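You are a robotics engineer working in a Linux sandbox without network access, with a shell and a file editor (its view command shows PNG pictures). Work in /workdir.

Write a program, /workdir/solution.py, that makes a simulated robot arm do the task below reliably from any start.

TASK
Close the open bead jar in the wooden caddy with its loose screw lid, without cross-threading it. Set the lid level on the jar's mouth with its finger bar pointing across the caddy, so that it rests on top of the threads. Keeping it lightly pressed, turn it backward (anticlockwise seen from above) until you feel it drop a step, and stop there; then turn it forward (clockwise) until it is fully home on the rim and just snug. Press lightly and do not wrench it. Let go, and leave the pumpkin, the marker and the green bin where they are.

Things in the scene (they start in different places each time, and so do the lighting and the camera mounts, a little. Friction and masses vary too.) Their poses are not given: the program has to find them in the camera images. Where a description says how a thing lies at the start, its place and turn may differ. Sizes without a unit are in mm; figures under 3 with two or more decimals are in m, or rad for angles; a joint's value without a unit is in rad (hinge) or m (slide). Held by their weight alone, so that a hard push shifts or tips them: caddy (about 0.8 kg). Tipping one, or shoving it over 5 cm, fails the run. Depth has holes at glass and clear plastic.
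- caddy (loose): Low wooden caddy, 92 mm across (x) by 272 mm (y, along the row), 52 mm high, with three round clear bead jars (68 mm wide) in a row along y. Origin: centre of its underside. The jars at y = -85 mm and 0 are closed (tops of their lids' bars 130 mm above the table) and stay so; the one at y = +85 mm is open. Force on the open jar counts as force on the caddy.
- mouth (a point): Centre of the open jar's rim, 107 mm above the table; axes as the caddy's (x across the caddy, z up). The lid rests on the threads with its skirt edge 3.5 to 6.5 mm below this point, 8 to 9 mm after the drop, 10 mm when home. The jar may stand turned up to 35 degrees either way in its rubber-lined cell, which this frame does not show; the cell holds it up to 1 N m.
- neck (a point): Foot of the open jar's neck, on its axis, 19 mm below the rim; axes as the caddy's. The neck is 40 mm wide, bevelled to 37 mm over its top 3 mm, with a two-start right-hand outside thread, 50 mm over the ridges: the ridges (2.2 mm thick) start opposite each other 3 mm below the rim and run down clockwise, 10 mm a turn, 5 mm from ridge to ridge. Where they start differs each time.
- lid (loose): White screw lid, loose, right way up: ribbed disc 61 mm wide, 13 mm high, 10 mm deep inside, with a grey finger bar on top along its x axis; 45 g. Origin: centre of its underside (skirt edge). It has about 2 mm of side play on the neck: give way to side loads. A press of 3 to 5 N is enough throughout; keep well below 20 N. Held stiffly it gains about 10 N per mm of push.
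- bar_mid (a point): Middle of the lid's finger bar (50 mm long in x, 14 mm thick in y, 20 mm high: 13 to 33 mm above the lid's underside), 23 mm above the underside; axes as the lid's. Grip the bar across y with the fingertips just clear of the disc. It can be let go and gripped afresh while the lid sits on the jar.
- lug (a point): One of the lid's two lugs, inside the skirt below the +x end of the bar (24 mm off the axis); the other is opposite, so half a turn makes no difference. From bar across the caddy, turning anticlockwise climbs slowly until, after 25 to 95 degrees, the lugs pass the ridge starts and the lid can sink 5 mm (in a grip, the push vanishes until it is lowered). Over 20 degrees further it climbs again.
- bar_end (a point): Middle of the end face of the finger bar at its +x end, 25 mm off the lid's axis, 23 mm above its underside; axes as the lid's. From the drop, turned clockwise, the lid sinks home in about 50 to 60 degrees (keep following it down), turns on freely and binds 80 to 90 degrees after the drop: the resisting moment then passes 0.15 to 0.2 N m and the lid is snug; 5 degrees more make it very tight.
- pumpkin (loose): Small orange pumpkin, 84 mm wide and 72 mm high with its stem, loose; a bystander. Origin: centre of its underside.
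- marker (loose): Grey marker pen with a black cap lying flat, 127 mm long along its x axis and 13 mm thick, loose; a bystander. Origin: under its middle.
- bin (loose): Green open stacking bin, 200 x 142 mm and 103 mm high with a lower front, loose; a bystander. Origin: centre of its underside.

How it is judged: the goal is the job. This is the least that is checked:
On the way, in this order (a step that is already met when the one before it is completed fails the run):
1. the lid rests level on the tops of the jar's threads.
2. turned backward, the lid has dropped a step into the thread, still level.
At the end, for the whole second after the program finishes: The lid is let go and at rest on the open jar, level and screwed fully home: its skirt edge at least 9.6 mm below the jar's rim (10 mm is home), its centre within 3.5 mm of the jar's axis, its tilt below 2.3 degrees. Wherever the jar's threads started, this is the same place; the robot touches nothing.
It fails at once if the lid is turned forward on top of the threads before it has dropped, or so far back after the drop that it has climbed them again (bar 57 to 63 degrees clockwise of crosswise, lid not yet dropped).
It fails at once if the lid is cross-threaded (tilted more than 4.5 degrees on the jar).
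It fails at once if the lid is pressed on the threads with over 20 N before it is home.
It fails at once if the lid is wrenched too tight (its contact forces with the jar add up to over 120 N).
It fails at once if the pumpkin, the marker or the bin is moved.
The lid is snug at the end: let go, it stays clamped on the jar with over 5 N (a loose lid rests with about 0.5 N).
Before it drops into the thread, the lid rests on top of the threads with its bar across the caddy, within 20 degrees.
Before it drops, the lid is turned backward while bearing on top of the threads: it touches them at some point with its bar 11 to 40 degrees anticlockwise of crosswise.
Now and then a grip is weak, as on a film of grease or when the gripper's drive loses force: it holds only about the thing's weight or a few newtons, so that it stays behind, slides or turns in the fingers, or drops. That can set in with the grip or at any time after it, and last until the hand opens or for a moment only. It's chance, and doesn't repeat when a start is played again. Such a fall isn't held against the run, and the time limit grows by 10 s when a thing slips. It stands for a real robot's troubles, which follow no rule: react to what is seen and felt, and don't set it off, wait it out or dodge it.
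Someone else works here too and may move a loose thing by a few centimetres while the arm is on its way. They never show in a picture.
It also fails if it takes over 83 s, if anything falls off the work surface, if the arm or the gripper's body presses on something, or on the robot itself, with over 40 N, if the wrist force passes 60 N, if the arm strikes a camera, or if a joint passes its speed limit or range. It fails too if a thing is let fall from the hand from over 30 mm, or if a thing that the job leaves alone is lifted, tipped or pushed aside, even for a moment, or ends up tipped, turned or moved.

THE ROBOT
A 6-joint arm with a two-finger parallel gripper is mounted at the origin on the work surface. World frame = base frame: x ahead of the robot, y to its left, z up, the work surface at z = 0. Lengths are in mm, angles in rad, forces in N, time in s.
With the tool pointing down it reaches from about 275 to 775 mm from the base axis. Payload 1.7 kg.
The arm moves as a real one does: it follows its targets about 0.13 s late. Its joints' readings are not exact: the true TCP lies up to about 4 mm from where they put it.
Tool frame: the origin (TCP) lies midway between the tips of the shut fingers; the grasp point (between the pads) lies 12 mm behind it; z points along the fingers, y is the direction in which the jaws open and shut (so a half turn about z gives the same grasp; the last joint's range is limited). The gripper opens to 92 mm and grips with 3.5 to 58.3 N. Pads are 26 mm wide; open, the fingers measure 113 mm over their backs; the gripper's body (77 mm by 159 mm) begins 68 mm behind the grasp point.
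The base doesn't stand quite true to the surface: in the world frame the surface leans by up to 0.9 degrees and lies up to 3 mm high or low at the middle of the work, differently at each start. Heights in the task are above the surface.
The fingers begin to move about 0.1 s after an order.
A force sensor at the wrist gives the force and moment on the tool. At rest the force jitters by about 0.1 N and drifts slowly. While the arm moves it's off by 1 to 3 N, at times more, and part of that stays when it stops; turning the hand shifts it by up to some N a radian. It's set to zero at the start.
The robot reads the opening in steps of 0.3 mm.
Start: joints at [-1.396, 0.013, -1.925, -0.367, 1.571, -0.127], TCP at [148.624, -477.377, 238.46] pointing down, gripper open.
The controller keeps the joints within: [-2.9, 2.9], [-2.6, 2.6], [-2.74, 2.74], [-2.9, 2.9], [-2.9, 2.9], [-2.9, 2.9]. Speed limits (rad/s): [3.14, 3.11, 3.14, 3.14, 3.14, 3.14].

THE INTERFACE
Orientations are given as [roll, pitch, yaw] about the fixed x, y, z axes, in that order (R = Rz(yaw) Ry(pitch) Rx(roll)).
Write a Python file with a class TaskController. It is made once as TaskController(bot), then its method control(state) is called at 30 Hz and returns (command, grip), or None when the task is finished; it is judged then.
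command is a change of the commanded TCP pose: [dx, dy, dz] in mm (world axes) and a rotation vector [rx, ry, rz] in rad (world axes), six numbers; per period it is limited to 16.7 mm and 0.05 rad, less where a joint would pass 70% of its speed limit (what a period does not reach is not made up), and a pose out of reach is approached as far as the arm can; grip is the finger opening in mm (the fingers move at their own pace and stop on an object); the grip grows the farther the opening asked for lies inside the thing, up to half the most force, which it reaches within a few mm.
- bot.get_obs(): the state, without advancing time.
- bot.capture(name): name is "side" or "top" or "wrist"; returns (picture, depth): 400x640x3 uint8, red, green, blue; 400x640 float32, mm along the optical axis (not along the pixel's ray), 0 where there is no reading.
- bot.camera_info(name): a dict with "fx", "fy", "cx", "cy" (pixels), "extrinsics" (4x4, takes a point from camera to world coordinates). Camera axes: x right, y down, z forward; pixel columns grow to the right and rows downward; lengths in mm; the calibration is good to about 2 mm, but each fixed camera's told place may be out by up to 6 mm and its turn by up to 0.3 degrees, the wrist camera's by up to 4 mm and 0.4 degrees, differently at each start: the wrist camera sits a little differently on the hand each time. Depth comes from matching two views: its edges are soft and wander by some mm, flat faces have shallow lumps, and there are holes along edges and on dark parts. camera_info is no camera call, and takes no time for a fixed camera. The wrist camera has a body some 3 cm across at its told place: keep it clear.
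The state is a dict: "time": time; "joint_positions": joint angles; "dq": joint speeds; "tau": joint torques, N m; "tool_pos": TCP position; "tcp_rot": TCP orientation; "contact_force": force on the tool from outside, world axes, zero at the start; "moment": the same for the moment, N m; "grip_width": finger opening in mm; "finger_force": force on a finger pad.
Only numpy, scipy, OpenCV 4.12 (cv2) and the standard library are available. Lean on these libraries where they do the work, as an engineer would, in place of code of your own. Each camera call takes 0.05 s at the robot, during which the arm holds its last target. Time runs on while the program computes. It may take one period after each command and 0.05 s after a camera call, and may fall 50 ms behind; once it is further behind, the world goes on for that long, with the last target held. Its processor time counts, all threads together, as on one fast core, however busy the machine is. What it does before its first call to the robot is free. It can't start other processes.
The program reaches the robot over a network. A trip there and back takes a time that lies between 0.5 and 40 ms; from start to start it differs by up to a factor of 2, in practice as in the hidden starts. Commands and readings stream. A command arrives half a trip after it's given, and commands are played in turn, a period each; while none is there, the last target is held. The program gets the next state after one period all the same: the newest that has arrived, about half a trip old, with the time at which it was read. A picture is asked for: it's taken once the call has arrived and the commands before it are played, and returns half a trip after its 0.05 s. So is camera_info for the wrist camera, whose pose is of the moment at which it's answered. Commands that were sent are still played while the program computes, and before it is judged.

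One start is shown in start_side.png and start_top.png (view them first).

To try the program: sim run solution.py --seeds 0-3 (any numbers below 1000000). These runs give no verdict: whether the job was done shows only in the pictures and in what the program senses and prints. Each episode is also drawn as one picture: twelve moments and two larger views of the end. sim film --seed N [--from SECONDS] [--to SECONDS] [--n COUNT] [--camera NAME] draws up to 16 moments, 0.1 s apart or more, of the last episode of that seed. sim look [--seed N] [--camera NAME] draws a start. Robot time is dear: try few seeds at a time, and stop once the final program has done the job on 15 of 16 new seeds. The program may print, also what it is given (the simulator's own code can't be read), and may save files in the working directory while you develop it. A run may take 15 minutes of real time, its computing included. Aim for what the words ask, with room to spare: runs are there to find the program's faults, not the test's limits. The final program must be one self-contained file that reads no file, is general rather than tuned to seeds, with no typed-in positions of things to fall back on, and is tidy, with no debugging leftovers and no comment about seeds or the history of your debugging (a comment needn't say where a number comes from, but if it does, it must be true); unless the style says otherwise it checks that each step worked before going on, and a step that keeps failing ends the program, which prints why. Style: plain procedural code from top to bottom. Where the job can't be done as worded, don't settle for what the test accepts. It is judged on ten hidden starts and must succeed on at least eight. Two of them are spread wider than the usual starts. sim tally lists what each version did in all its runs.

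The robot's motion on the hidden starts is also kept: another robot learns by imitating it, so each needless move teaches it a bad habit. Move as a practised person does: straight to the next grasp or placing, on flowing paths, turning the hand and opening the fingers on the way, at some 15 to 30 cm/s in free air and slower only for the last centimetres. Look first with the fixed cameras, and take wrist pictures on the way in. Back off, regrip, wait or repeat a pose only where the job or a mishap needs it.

View /workdir/start_side.png

View /workdir/start_top.png

```bash
cd /workdir; ls -la; sim --help; sim run --help; sim look --help; sim film --help; python3 -V; nproc
```

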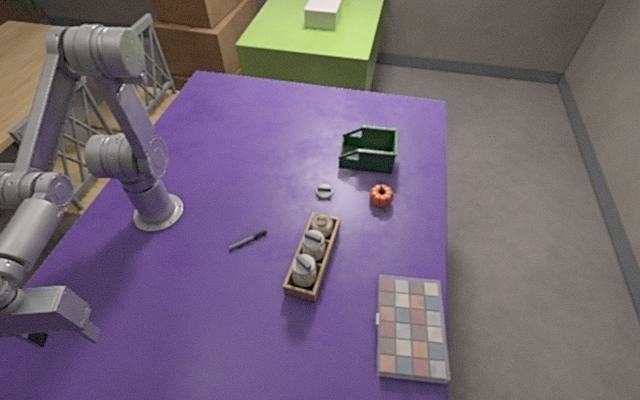

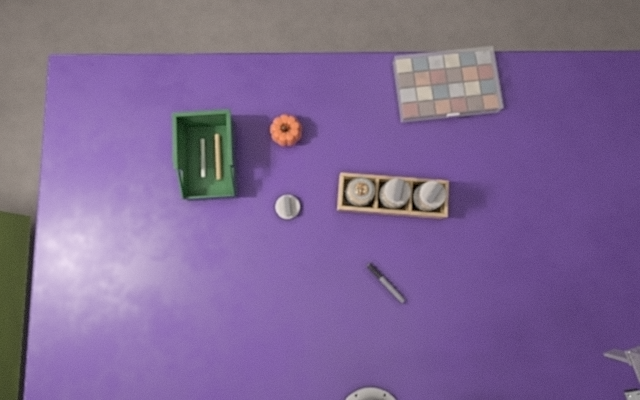

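```text
total 704
drwxr-xr-x  3 agent agent   4096 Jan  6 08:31 .
drwxr-xr-x 23 root  root    4096 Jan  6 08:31 ..
drwxr-xr-x  2 agent agent   4096 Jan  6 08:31 pics
-rw-r--r--  1 agent agent 382385 Jan  1  1970 start_side.png
-rw-r--r--  1 agent agent 319929 Jan  1  1970 start_top.png
usage: sim [-h] {run,look,film,tally} ...

positional arguments:
  {run,look,film,tally}

options:
  -h, --help            show this help message and exit
usage: sim run [-h] [--seeds SEEDS] [--film] program

positional arguments:
  program

options:
  -h, --help     show this help message and exit
  --seeds SEEDS
  --film
usage: sim look [-h] [--seed SEED] [--camera CAMERA]

options:
  -h, --help       show this help message and exit
  --seed SEED
  --camera CAMERA
usage: sim film [-h] [--seed SEED] [--from START] [--to STOP] [--n N]
                [--camera CAMERA]

options:
  -h, --help       show this help message and exit
  --seed SEED
  --from START
  --to STOP
  --n N
  --camera CAMERA
Python 3.13.15
4
```

```bash
cd /workdir; mkdir -p data; cat > probe.py <<'E'
import numpy as np, pickle, time, os
class TaskController:
    def __init__(s,bot):
        s.bot=bot
    def control(s,st):
        d={'st':st}
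        for n in('top','side','wrist'):
            d[n]=(s.bot.capture(n),s.bot.camera_info(n))
        k=len([f for f in os.listdir('data') if f.startswith('p')])
        pickle.dump(d,open(f'data/p{time.time_ns()}_{os.getpid()}.pkl','wb'))
        np.set_printoptions(precision=3,suppress=True)
        print(st); 
        for n in('top','side','wrist'): print(n,d[n][1])
        return None
E
sim run probe.py --seeds 0-1; ls data pics; sim tally; python3 -c "import matplotlib"
```

```text
seed 0: ran (1.47 s)
  peaks (forces smoothed over 0.04 s; joint_speed as a share of its limit): {'wrist_N': 0.04, 'joint_speed': 0.0}
  printed:
    {'time': 0.0, 'joint_positions': array([-1.396,  0.013, -1.926, -0.367,  1.571, -0.127]), 'dq': array([ 0.   , -0.001, -0.   , -0.001, -0.001,  0.   ]), 'tau': array([ -0.039, -17.139,  15.532,  -3.18 ,  -0.006,   0.004]), 'tool_pos': array([ 148.578, -477.144,  237.972]), 'tcp_rot': array([-3.141,  0.001, -1.269]), 'contact_force': array([0., 0., 0.]), 'moment': array([-0.   , -0.001,  0.   ]), 'finger_force': 0.0, 'grip_width': 91.793}
    top {'fx': 473.42729671969073, 'fy': 473.42729671969073, 'cx': 317.0900831819934, 'cy': 199.20161645858383, 'extrinsics': array([[  -0.007,   -0.99 ,    0.14 ,  380.79 ],
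           [  -1.   ,    0.008,    0.005,   99.728],
           [  -0.006,   -0.14 ,   -0.99 , 1221.949],
           [   0.   ,    0.   ,    0.   ,    1.   ]])}
    side {'fx': 362.2146809087052, 'fy': 362.2146809087052, 'cx': 324.9656328020048, 'cy': 200.75969085993893, 'extrinsics': array([[   0.975,    0.168,   -0.144,  704.904],
           [   0.222,   -0.719,    0.659, -640.195],
           [   0.007,   -0.675,   -0.738,  929.625],
           [   0.   ,    0.   ,    0.   ,    1.   ]])}
    wrist {'fx': 299.75896761231763, 'fy': 299.75896761231763, 'cx': 316.73107303229625, 'cy': 199.96669203467331, 'extrinsics': array([[  -0.955,   -0.285,   -0.084,  175.657],
           [  -0.297,    0.915,    0.272, -553.421],
           [  -0.001,    0.285,   -0.958,  398.477],
           [   0.   ,    0.   ,    0.   ,    1.   ]])}
seed 1: ran (1.48 s)
  peaks (forces smoothed over 0.04 s; joint_speed as a share of its limit): {'wrist_N': 0.01, 'joint_speed': 0.0}
  printed:
    {'time': 0.0, 'joint_positions': array([-1.396,  0.013, -1.926, -0.367,  1.571, -0.127]), 'dq': array([-0.   ,  0.   , -0.   , -0.   ,  0.   ,  0.001]), 'tau': array([  0.176, -17.296,  13.093,  -3.173,   0.018,   0.01 ]), 'tool_pos': array([ 148.58 , -477.136,  237.952]), 'tcp_rot': array([-3.141,  0.001, -1.269]), 'contact_force': array([0., 0., 0.]), 'moment': array([0.007, 0.005, 0.003]), 'finger_force': 0.0, 'grip_width': 91.793}
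    top {'fx': 473.42729671969073, 'fy': 473.42729671969073, 'cx': 317.0900831819934, 'cy': 199.20161645858383, 'extrinsics': array([[  -0.02 ,   -0.99 ,    0.137,  378.392],
           [  -1.   ,    0.02 ,   -0.   ,  121.524],
           [  -0.003,   -0.137,   -0.991, 1242.294],
           [   0.   ,    0.   ,    0.   ,    1.   ]])}
    side {'fx': 362.2146809087052, 'fy': 362.2146809087052, 'cx': 324.9656328020048, 'cy': 200.75969085993893, 'extrinsics': array([[   0.98 ,    0.126,   -0.153,  715.994],
           [   0.195,   -0.74 ,    0.644, -617.299],
           [  -0.032,   -0.661,   -0.75 ,  945.986],
           [   0.   ,    0.   ,    0.   ,    1.   ]])}
    wrist {'fx': 299.75896761231763, 'fy': 299.75896761231763, 'cx': 316.73107303229625, 'cy': 199.96669203467331, 'extrinsics': array([[  -0.955,   -0.285,   -0.084,  175.656],
           [  -0.297,    0.915,    0.272, -553.421],
           [  -0.001,    0.285,   -0.958,  398.469],
           [   0.   ,    0.   ,    0.   ,    1.   ]])}
2 run
data:
p1799224383862778772_860.pkl
p1799224383915139200_862.pkl

pics:
version 1, probe.py: 2 runs, on seeds 0-1; peak wrist force 0 N, highest fall 0 mm, largest shift of a thing to be left alone 0 mm
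The program as it stands hasn't run.
Traceback (most recent call last):
  File "<string>", line 1, in <module>
    import matplotlib
ModuleNotFoundError: No module named 'matplotlib'
```

```bash
cd /workdir; for s in 1 2 3 4 5 6 7 8 9; do sim look --seed $s --camera top; done; ls pics
```

```text
picture: /workdir/pics/look_1.png
picture: /workdir/pics/look_2.png
picture: /workdir/pics/look_3.png
picture: /workdir/pics/look_4.png
picture: /workdir/pics/look_5.png
picture: /workdir/pics/look_6.png
picture: /workdir/pics/look_7.png
picture: /workdir/pics/look_8.png
picture: /workdir/pics/look_9.png
look_1.png
look_2.png
look_3.png
look_4.png
look_5.png
look_6.png
look_7.png
look_8.png
look_9.png
```

```bash
cd /workdir; python3 -c "
import cv2,numpy as np
I=[cv2.imread(f'pics/look_{i}.png') for i in range(1,10)]
print(I[0].shape)
cv2.imwrite('m.png',np.vstack([np.hstack(I[i:i+3]) for i in (0,3,6)]))"
```

View /workdir/m.png

```text
(400, 640, 3)
```

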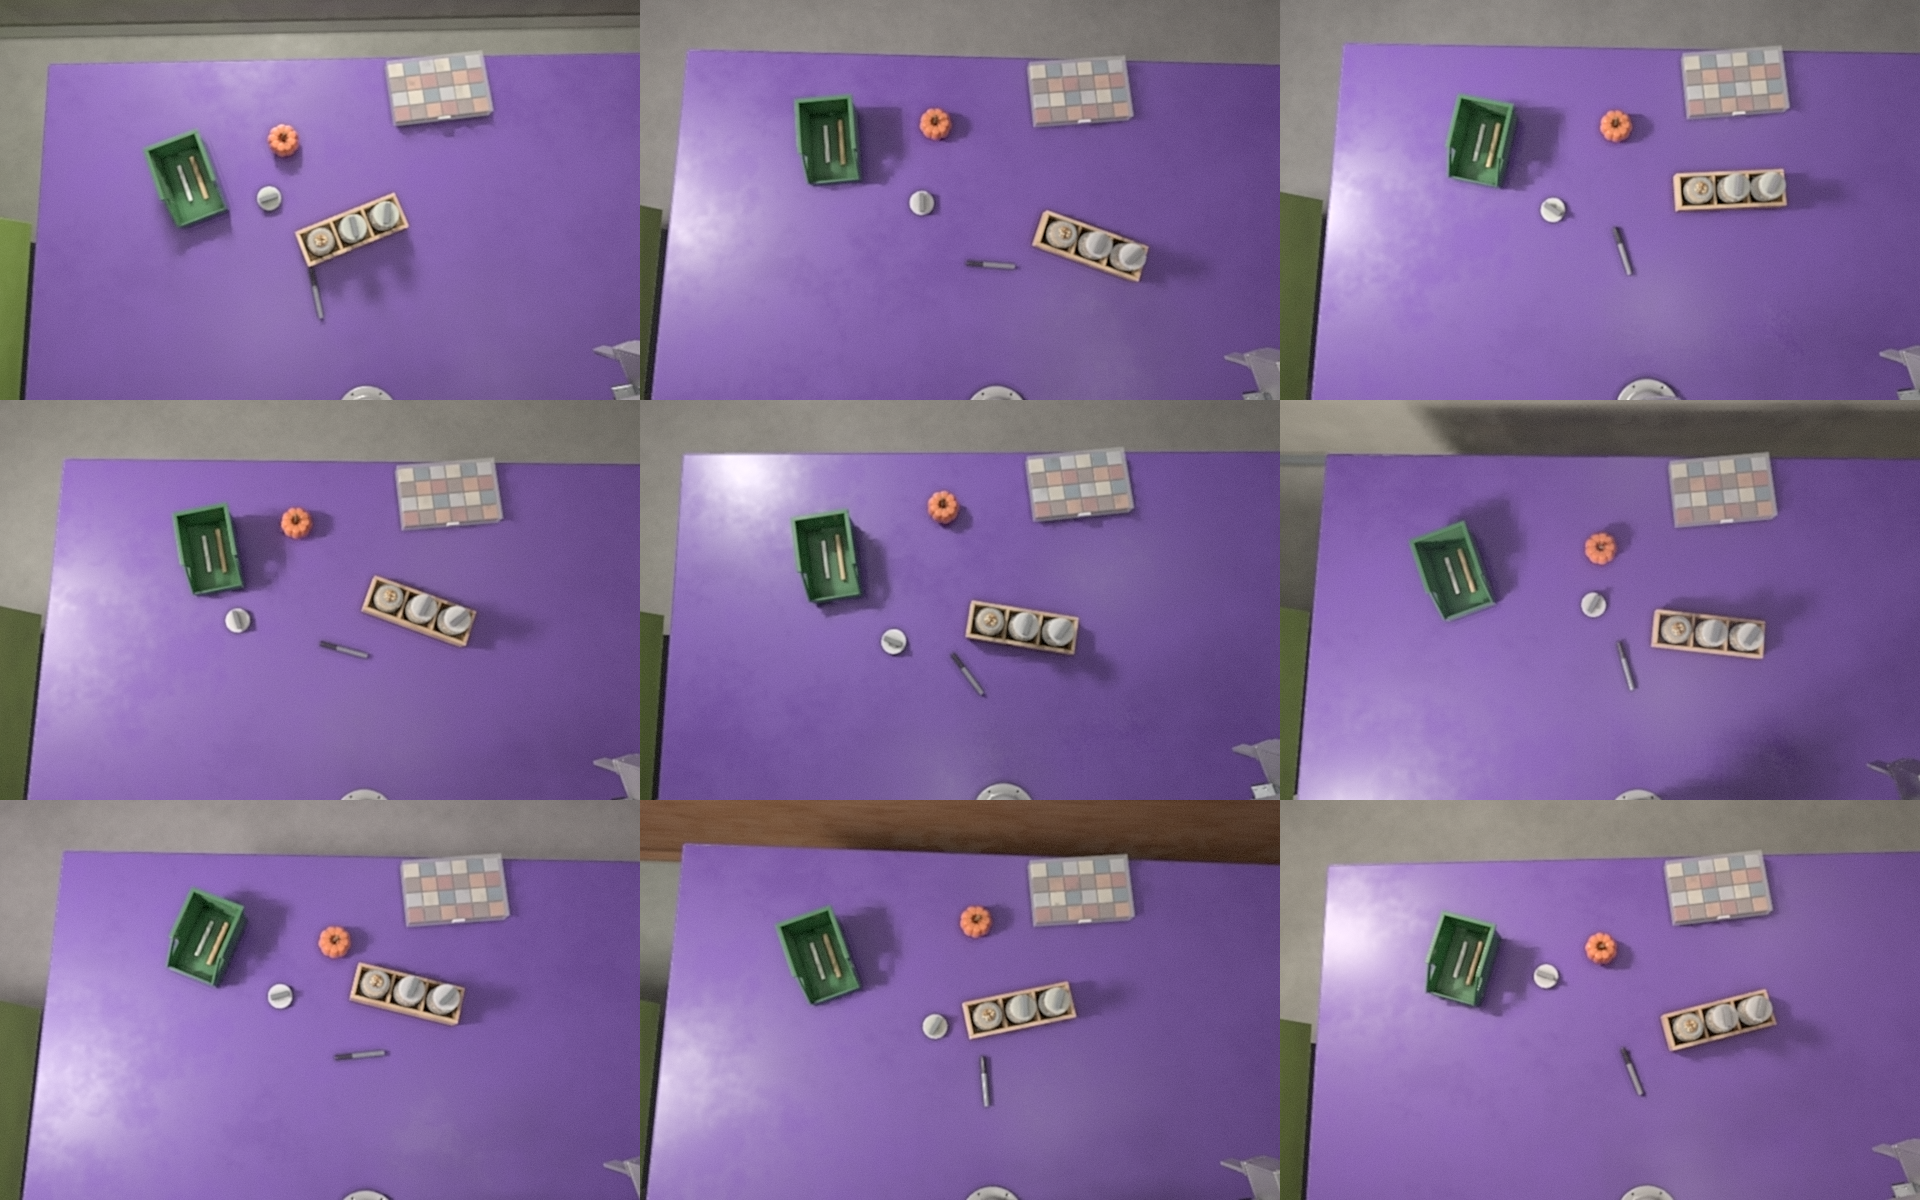

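```bash
cd /workdir; cat > u.py <<'E'
import numpy as np,cv2,pickle,glob
np.set_printoptions(precision=3,suppress=True,linewidth=150)
def cloud(depth,c):
    v,u=np.mgrid[:400,:640]
    P=np.dstack([(u-c['cx'])/c['fx']*depth,(v-c['cy'])/c['fy']*depth,depth])
    E=c['extrinsics'];return P@E[:3,:3].T+E[:3,3]
def hm(z,valid,lo=-10,hi=140):
    im=cv2.applyColorMap(np.clip((z-lo)/(hi-lo)*255,0,255).astype(np.uint8),cv2.COLORMAP_TURBO);im[~valid]=0;return im
E
python3 -c "
from u import *
d=pickle.load(open(sorted(glob.glob('data/p*'))[0],'rb'))
rows=[]
for n,(x0,y0) in (('top',(240,130)),('side',(220,160))):
    (im,D),c=d[n];P=cloud(D,c)
    r=np.hstack([im[y0:y0+150,x0:x0+230,::-1],hm(P[...,2],D>0)[y0:y0+150,x0:x0+230]])
    rows.append(cv2.resize(r,None,fx=4,fy=4,interpolation=cv2.INTER_NEAREST))
cv2.imwrite('m.png',np.vstack(rows))
(im,D),c=d['wrist'];P=cloud(D,c)
cv2.imwrite('m2.png',np.hstack([im[...,::-1],hm(P[...,2],D>0,-10,10),hm(D,D>0,0,400)]))
from scipy.spatial.transform import Rotation as R
st=d['st'];Rt=R.from_euler('xyz',st['tcp_rot']).as_matrix()
print(Rt.T@c['extrinsics'][:3,:3],Rt.T@(c['extrinsics'][:3,3]-st['tool_pos']),Rt)
"
```

View /workdir/m.png

View /workdir/m2.png

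```text
[[-0.001 -0.959 -0.284]
 [ 1.    -0.    -0.001]
 [ 0.    -0.284  0.959]] [  80.676   -3.207 -160.606] [[ 0.297 -0.955 -0.   ]
 [-0.955 -0.297  0.001]
 [-0.001 -0.    -1.   ]]
```

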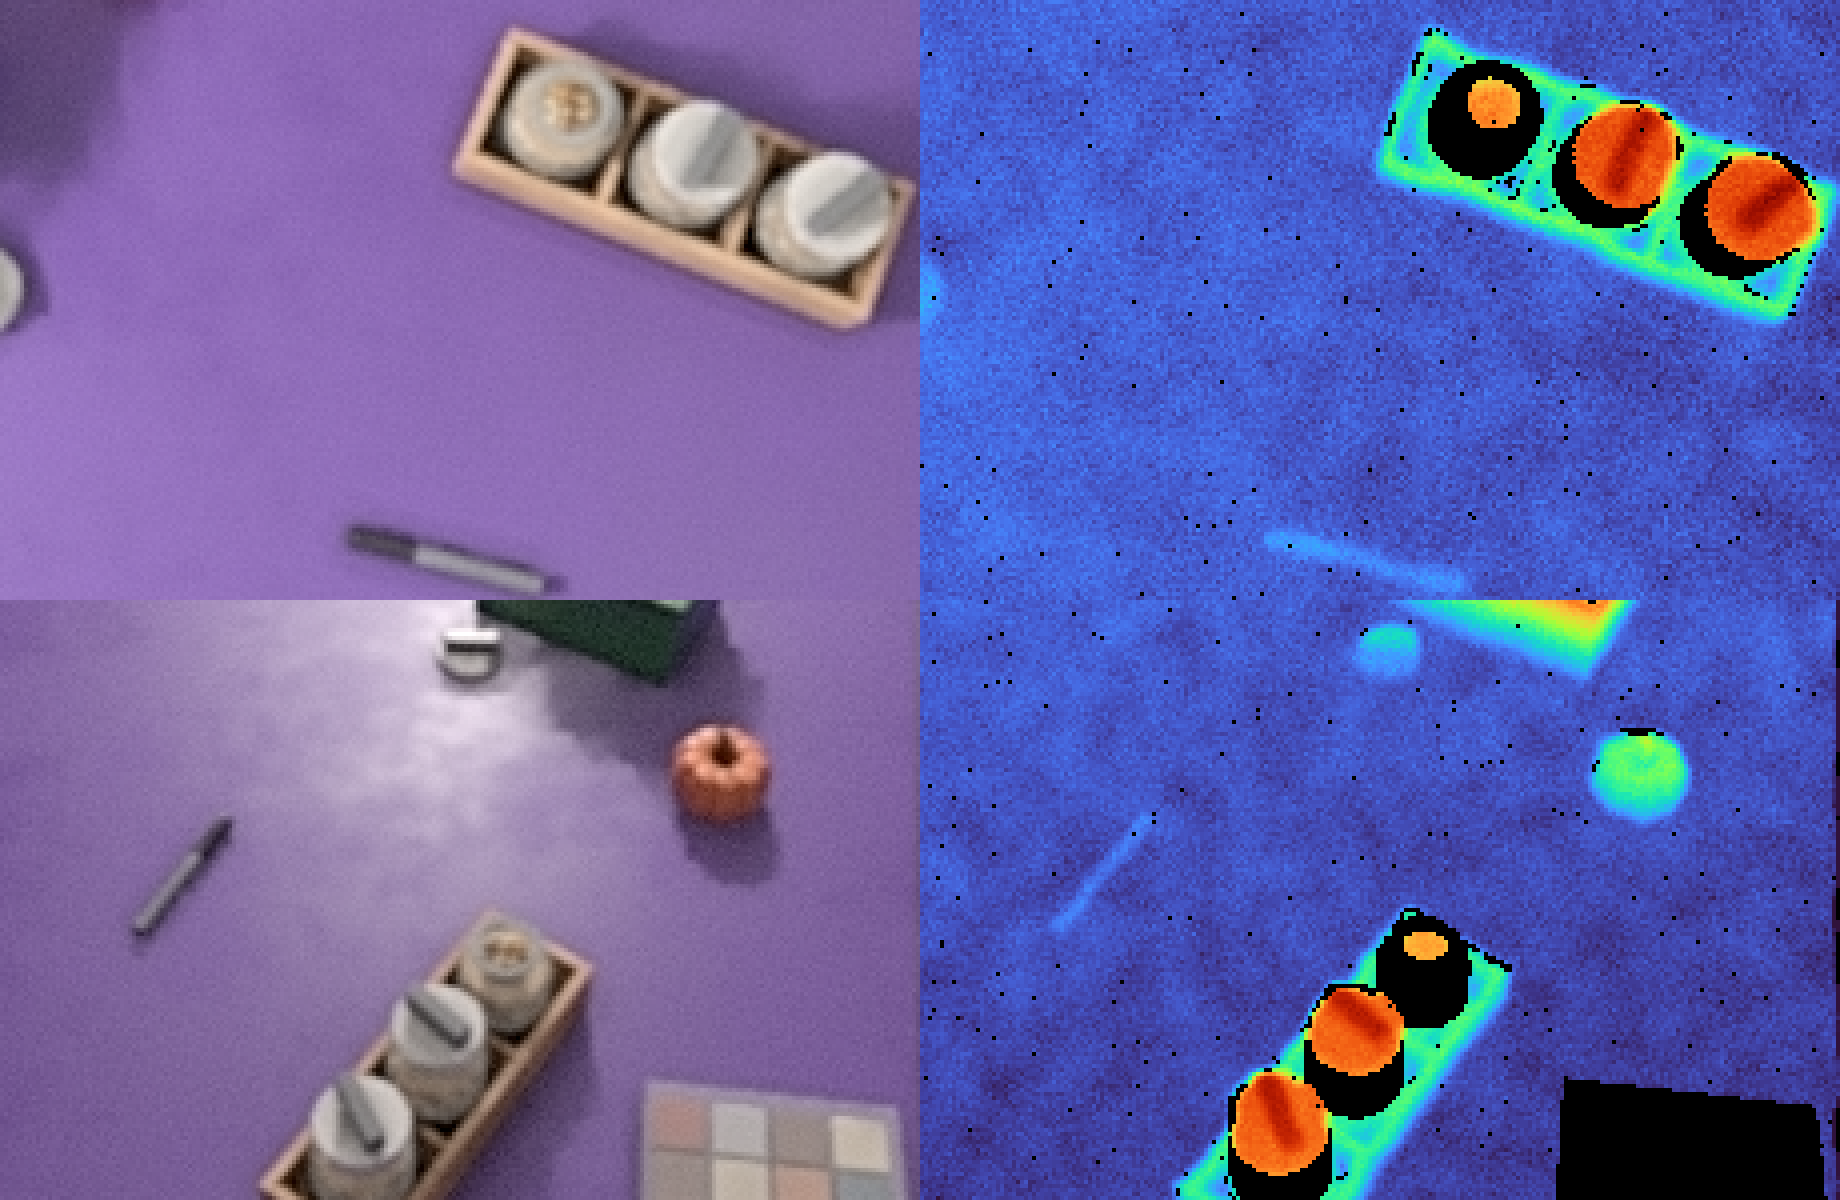

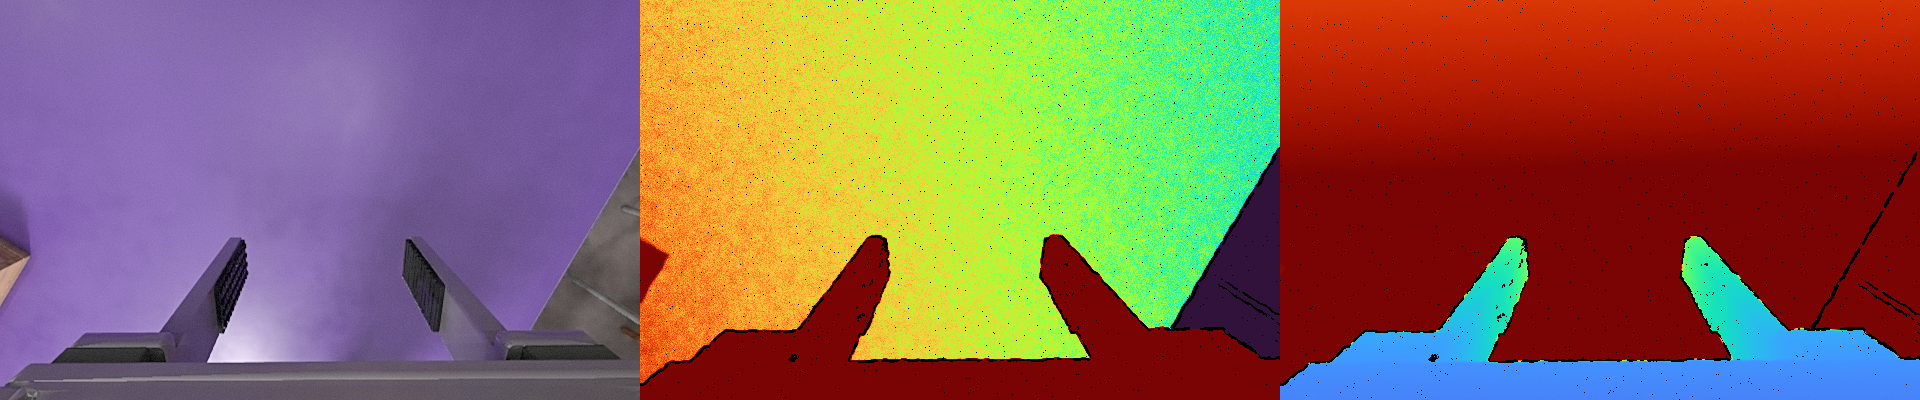

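```bash
cd /workdir; cat > probe2.py <<'E'
import numpy as np, pickle, time, os, cv2
from scipy.spatial.transform import Rotation as Rot
DT=1/30
def cloud(depth,c):
    v,u=np.mgrid[:400,:640]
    P=np.dstack([(u-c['cx'])/c['fx']*depth,(v-c['cy'])/c['fy']*depth,depth])
    E=c['extrinsics'];return P@E[:3,:3].T+E[:3,3]
def blobs(m,k):
    m=cv2.morphologyEx(m.astype(np.uint8),cv2.MORPH_OPEN,cv2.getStructuringElement(cv2.MORPH_ELLIPSE,(k,k)))
    n,l=cv2.connectedComponents(m);return [l==i for i in range(1,n)]
def survey(im,D,c):
    P=cloud(D,c);ok=D>0
    Q=P[::4,::4][ok[::4,::4]];Q=Q[(abs(Q[:,2])<25)&(np.hypot(Q[:,0]-500,Q[:,1])<400)]
    A=np.c_[Q[:,:2],np.ones(len(Q))];k=np.ones(len(Q),bool)
    for t in(8,5,4):
        pl=np.linalg.lstsq(A[k],Q[k,2],rcond=None)[0];k=abs(A@pl-Q[:,2])<t
    h=P[...,2]-P[...,:2]@pl[:2]-pl[2]
    sat=cv2.cvtColor(im,cv2.COLOR_RGB2HSV)[...,1]
    cl=lambda m:cv2.morphologyEx(m.astype(np.uint8),cv2.MORPH_CLOSE,np.ones((3,3)))
    lid=[b&ok for b in blobs(cl(ok&(h>7)&(h<40)&(sat<60)),13)]
    lid=[b for b in lid if np.hypot(*P[b].mean(0)[:2])>250]
    print('lids',[(b.sum(),P[b].mean(0)) for b in lid])
    b=lid[0];L=P[b].mean(0);q=P[b&(h>np.percentile(h[b],75))][:,:2];w,V=np.linalg.eigh(np.cov(q.T));ly=np.arctan2(V[1,1],V[0,1])
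    J=[(b.sum(),P[b&ok].mean(0)) for b in blobs(cl(ok&(h>90)&(h<136)),9)]
    J=[j for j in J if j[1][0]>300]
    print(J);J.sort(key=lambda j:j[1][1]);d=J[-1][1]-J[0][1]
    return pl,L,(ly+np.pi/2)%np.pi-np.pi/2,J[-1][1],np.arctan2(d[1],d[0])-np.pi/2
def down(yaw):return Rot.from_euler('xyz',[np.pi,0,yaw])
class TaskController:
    def __init__(s,bot):
        s.bot=bot;s.g=s.run();s.log=[];s.pics=[];s.grip=92
    def control(s,st):
        s.st=st;s.log.append(st)
        r=next(s.g,None)
        if r is None: pickle.dump((s.log,s.pics),open(f'data/q{time.time_ns()}.pkl','wb'))
        return r
    def snap(s,tag,n='wrist'):
        t0=s.st['time'];im,D=s.bot.capture(n);o=s.bot.get_obs();c=s.bot.camera_info(n);s.pics.append(dict(tag=tag,im=im,D=D,c=c,o=o,t0=t0,o2=s.bot.get_obs()));return im,D,c
    def go(s,p,R,T,snaps=(),tag=''):
        p0,R0=s.p,s.R;rv=(R*R0.inv()).as_rotvec();N=int(T*30);a0=0
        for i in range(1,N+1):
            u=i/N;a=u*u*(3-2*u)
            yield np.r_[(p-p0)*(a-a0),rv*(a-a0)],s.grip
            a0=a
            if i in snaps:s.snap(tag+str(i))
        s.p,s.R=p,R
    def wait(s,T):
        for i in range(int(T*30)):yield np.zeros(6),s.grip
    def run(s):
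        s.p=s.st['tool_pos'].copy();s.R=Rot.from_euler('xyz',s.st['tcp_rot'])
        pl,L,ly,M,cy=survey(*s.snap('top','top'));s.snap('side','side');s.snap('start');print(pl,L,ly,M,cy)
        z=lambda p,h:np.r_[p[:2],p[:2]@pl[:2]+pl[2]+h]
        s.grip=45
        yield from s.go(z(L,170),down(ly),3.5,(60,75,90),'mv')
        yield from s.wait(.5);s.snap('l170')
        yield from s.go(z(L,70),down(ly),.8,(12,),'dn');yield from s.wait(.5);s.snap('l70')
        yield from s.go(z(L,18),down(ly),1);yield from s.wait(.4);s.snap('l18')
        s.grip=0;yield from s.wait(1);s.snap('grip')
        yield from s.go(z(L,170),down(ly),1);yield from s.wait(.4);s.snap('up')
        ex=np.array([np.cos(cy),np.sin(cy),0]);ey=np.array([-ex[1],ex[0],0])
        yield from s.go(z(M+ey*70,160),down(cy),1.5);yield from s.wait(.4);s.snap('j_y70')
        yield from s.go(z(M+ey*30-ex*30,150),down(cy),.6);yield from s.wait(.4);s.snap('j_d')
        yield from s.go(z(M-ex*45,140),down(cy),.6);yield from s.wait(.4);s.snap('j_x45')
        yield from s.go(z(M,140),down(cy),.6);yield from s.wait(.4);s.snap('j_0')
        s.snap('side2','side')
        yield from s.go(z(M,140),down(cy+1.7),3.5);yield from s.wait(.4);s.snap('j_rot')
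        yield from s.go(z(M,140),down(cy),3.5);yield from s.wait(.4)
E
sim run probe2.py --seeds 0-2; ls data pics
```

```text
seed 0: ran (24.35 s, 0.05 s of it while the program computed)
  peaks (forces smoothed over 0.04 s; joint_speed as a share of its limit): {'wrist_N': 1.57, 'joint_speed': 0.35}
  printed:
    lids [(np.int64(432), array([543.67634573, 321.70819032,  26.10659428]))]
    [(np.int64(93), array([643.26311846, -53.72210422, 100.06065049])), (np.int64(504), array([ 609.07722688, -129.33054581,  116.100923  ])), (np.int64(536), array([ 576.37866583, -207.48876647,  116.04540062]))]
    [-1.10304878e-03  9.88908149e-03  5.61562722e+00] [543.67634573 321.70819032  26.10659428] 0.1657433008559801 [643.26311846 -53.72210422 100.06065049] -0.4102880328934182
seed 1: ran (24.37 s)
  peaks (forces smoothed over 0.04 s; joint_speed as a share of its limit): {'wrist_N': 8.96, 'joint_speed': 0.48}
  printed:
    lids [(np.int64(440), array([553.64845119, 246.54298765,  13.37960308]))]
    [(np.int64(476), array([494.31192655, -42.24161497, 109.07422043])), (np.int64(513), array([465.810806  ,  36.25093906, 109.71522769])), (np.int64(110), array([435.97345303, 113.36033158,  91.18281623]))]
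    [-0.01440963  0.00420187  1.99410407] [553.64845119 246.54298765  13.37960308] -1.331887228617862 [435.97345303 113.36033158  91.18281623] 0.3587016116895052
seed 2: ran (24.26 s)
  peaks (forces smoothed over 0.04 s; joint_speed as a share of its limit): {'wrist_N': 1.44, 'joint_speed': 0.29}; upsets: ['lid was moved 19 mm at 3.2 s']
  printed:
    lids [(np.int64(428), array([543.03220251, 197.74086477,  22.30846078]))]
    [(np.int64(83), array([ 466.60163883, -155.65427706,   93.04332701])), (np.int64(531), array([ 436.56896754, -233.78709075,  110.9455396 ])), (np.int64(508), array([ 409.96988602, -312.55335675,  110.59815399]))]
    [ 0.00518579  0.01073785 -2.02941626] [543.03220251 197.74086477  22.30846078] 0.10767292577080889 [ 466.60163883 -155.65427706   93.04332701] -0.3463908617297671
seed 0 drawn, picture: /workdir/pics/film_5_0.png
seed 1 drawn, picture: /workdir/pics/film_5_1.png
seed 2 drawn, picture: /workdir/pics/film_5_2.png
3 run
data:
p1799224383862778772_860.pkl
p1799224383915139200_862.pkl
q1799224559390188809.pkl
q1799224559763933997.pkl
q1799224561697681270.pkl

pics:
film_5_0.png
film_5_1.png
film_5_2.png
look_1.png
look_2.png
look_3.png
look_4.png
look_5.png
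look_6.png
look_7.png
look_8.png
look_9.png
```

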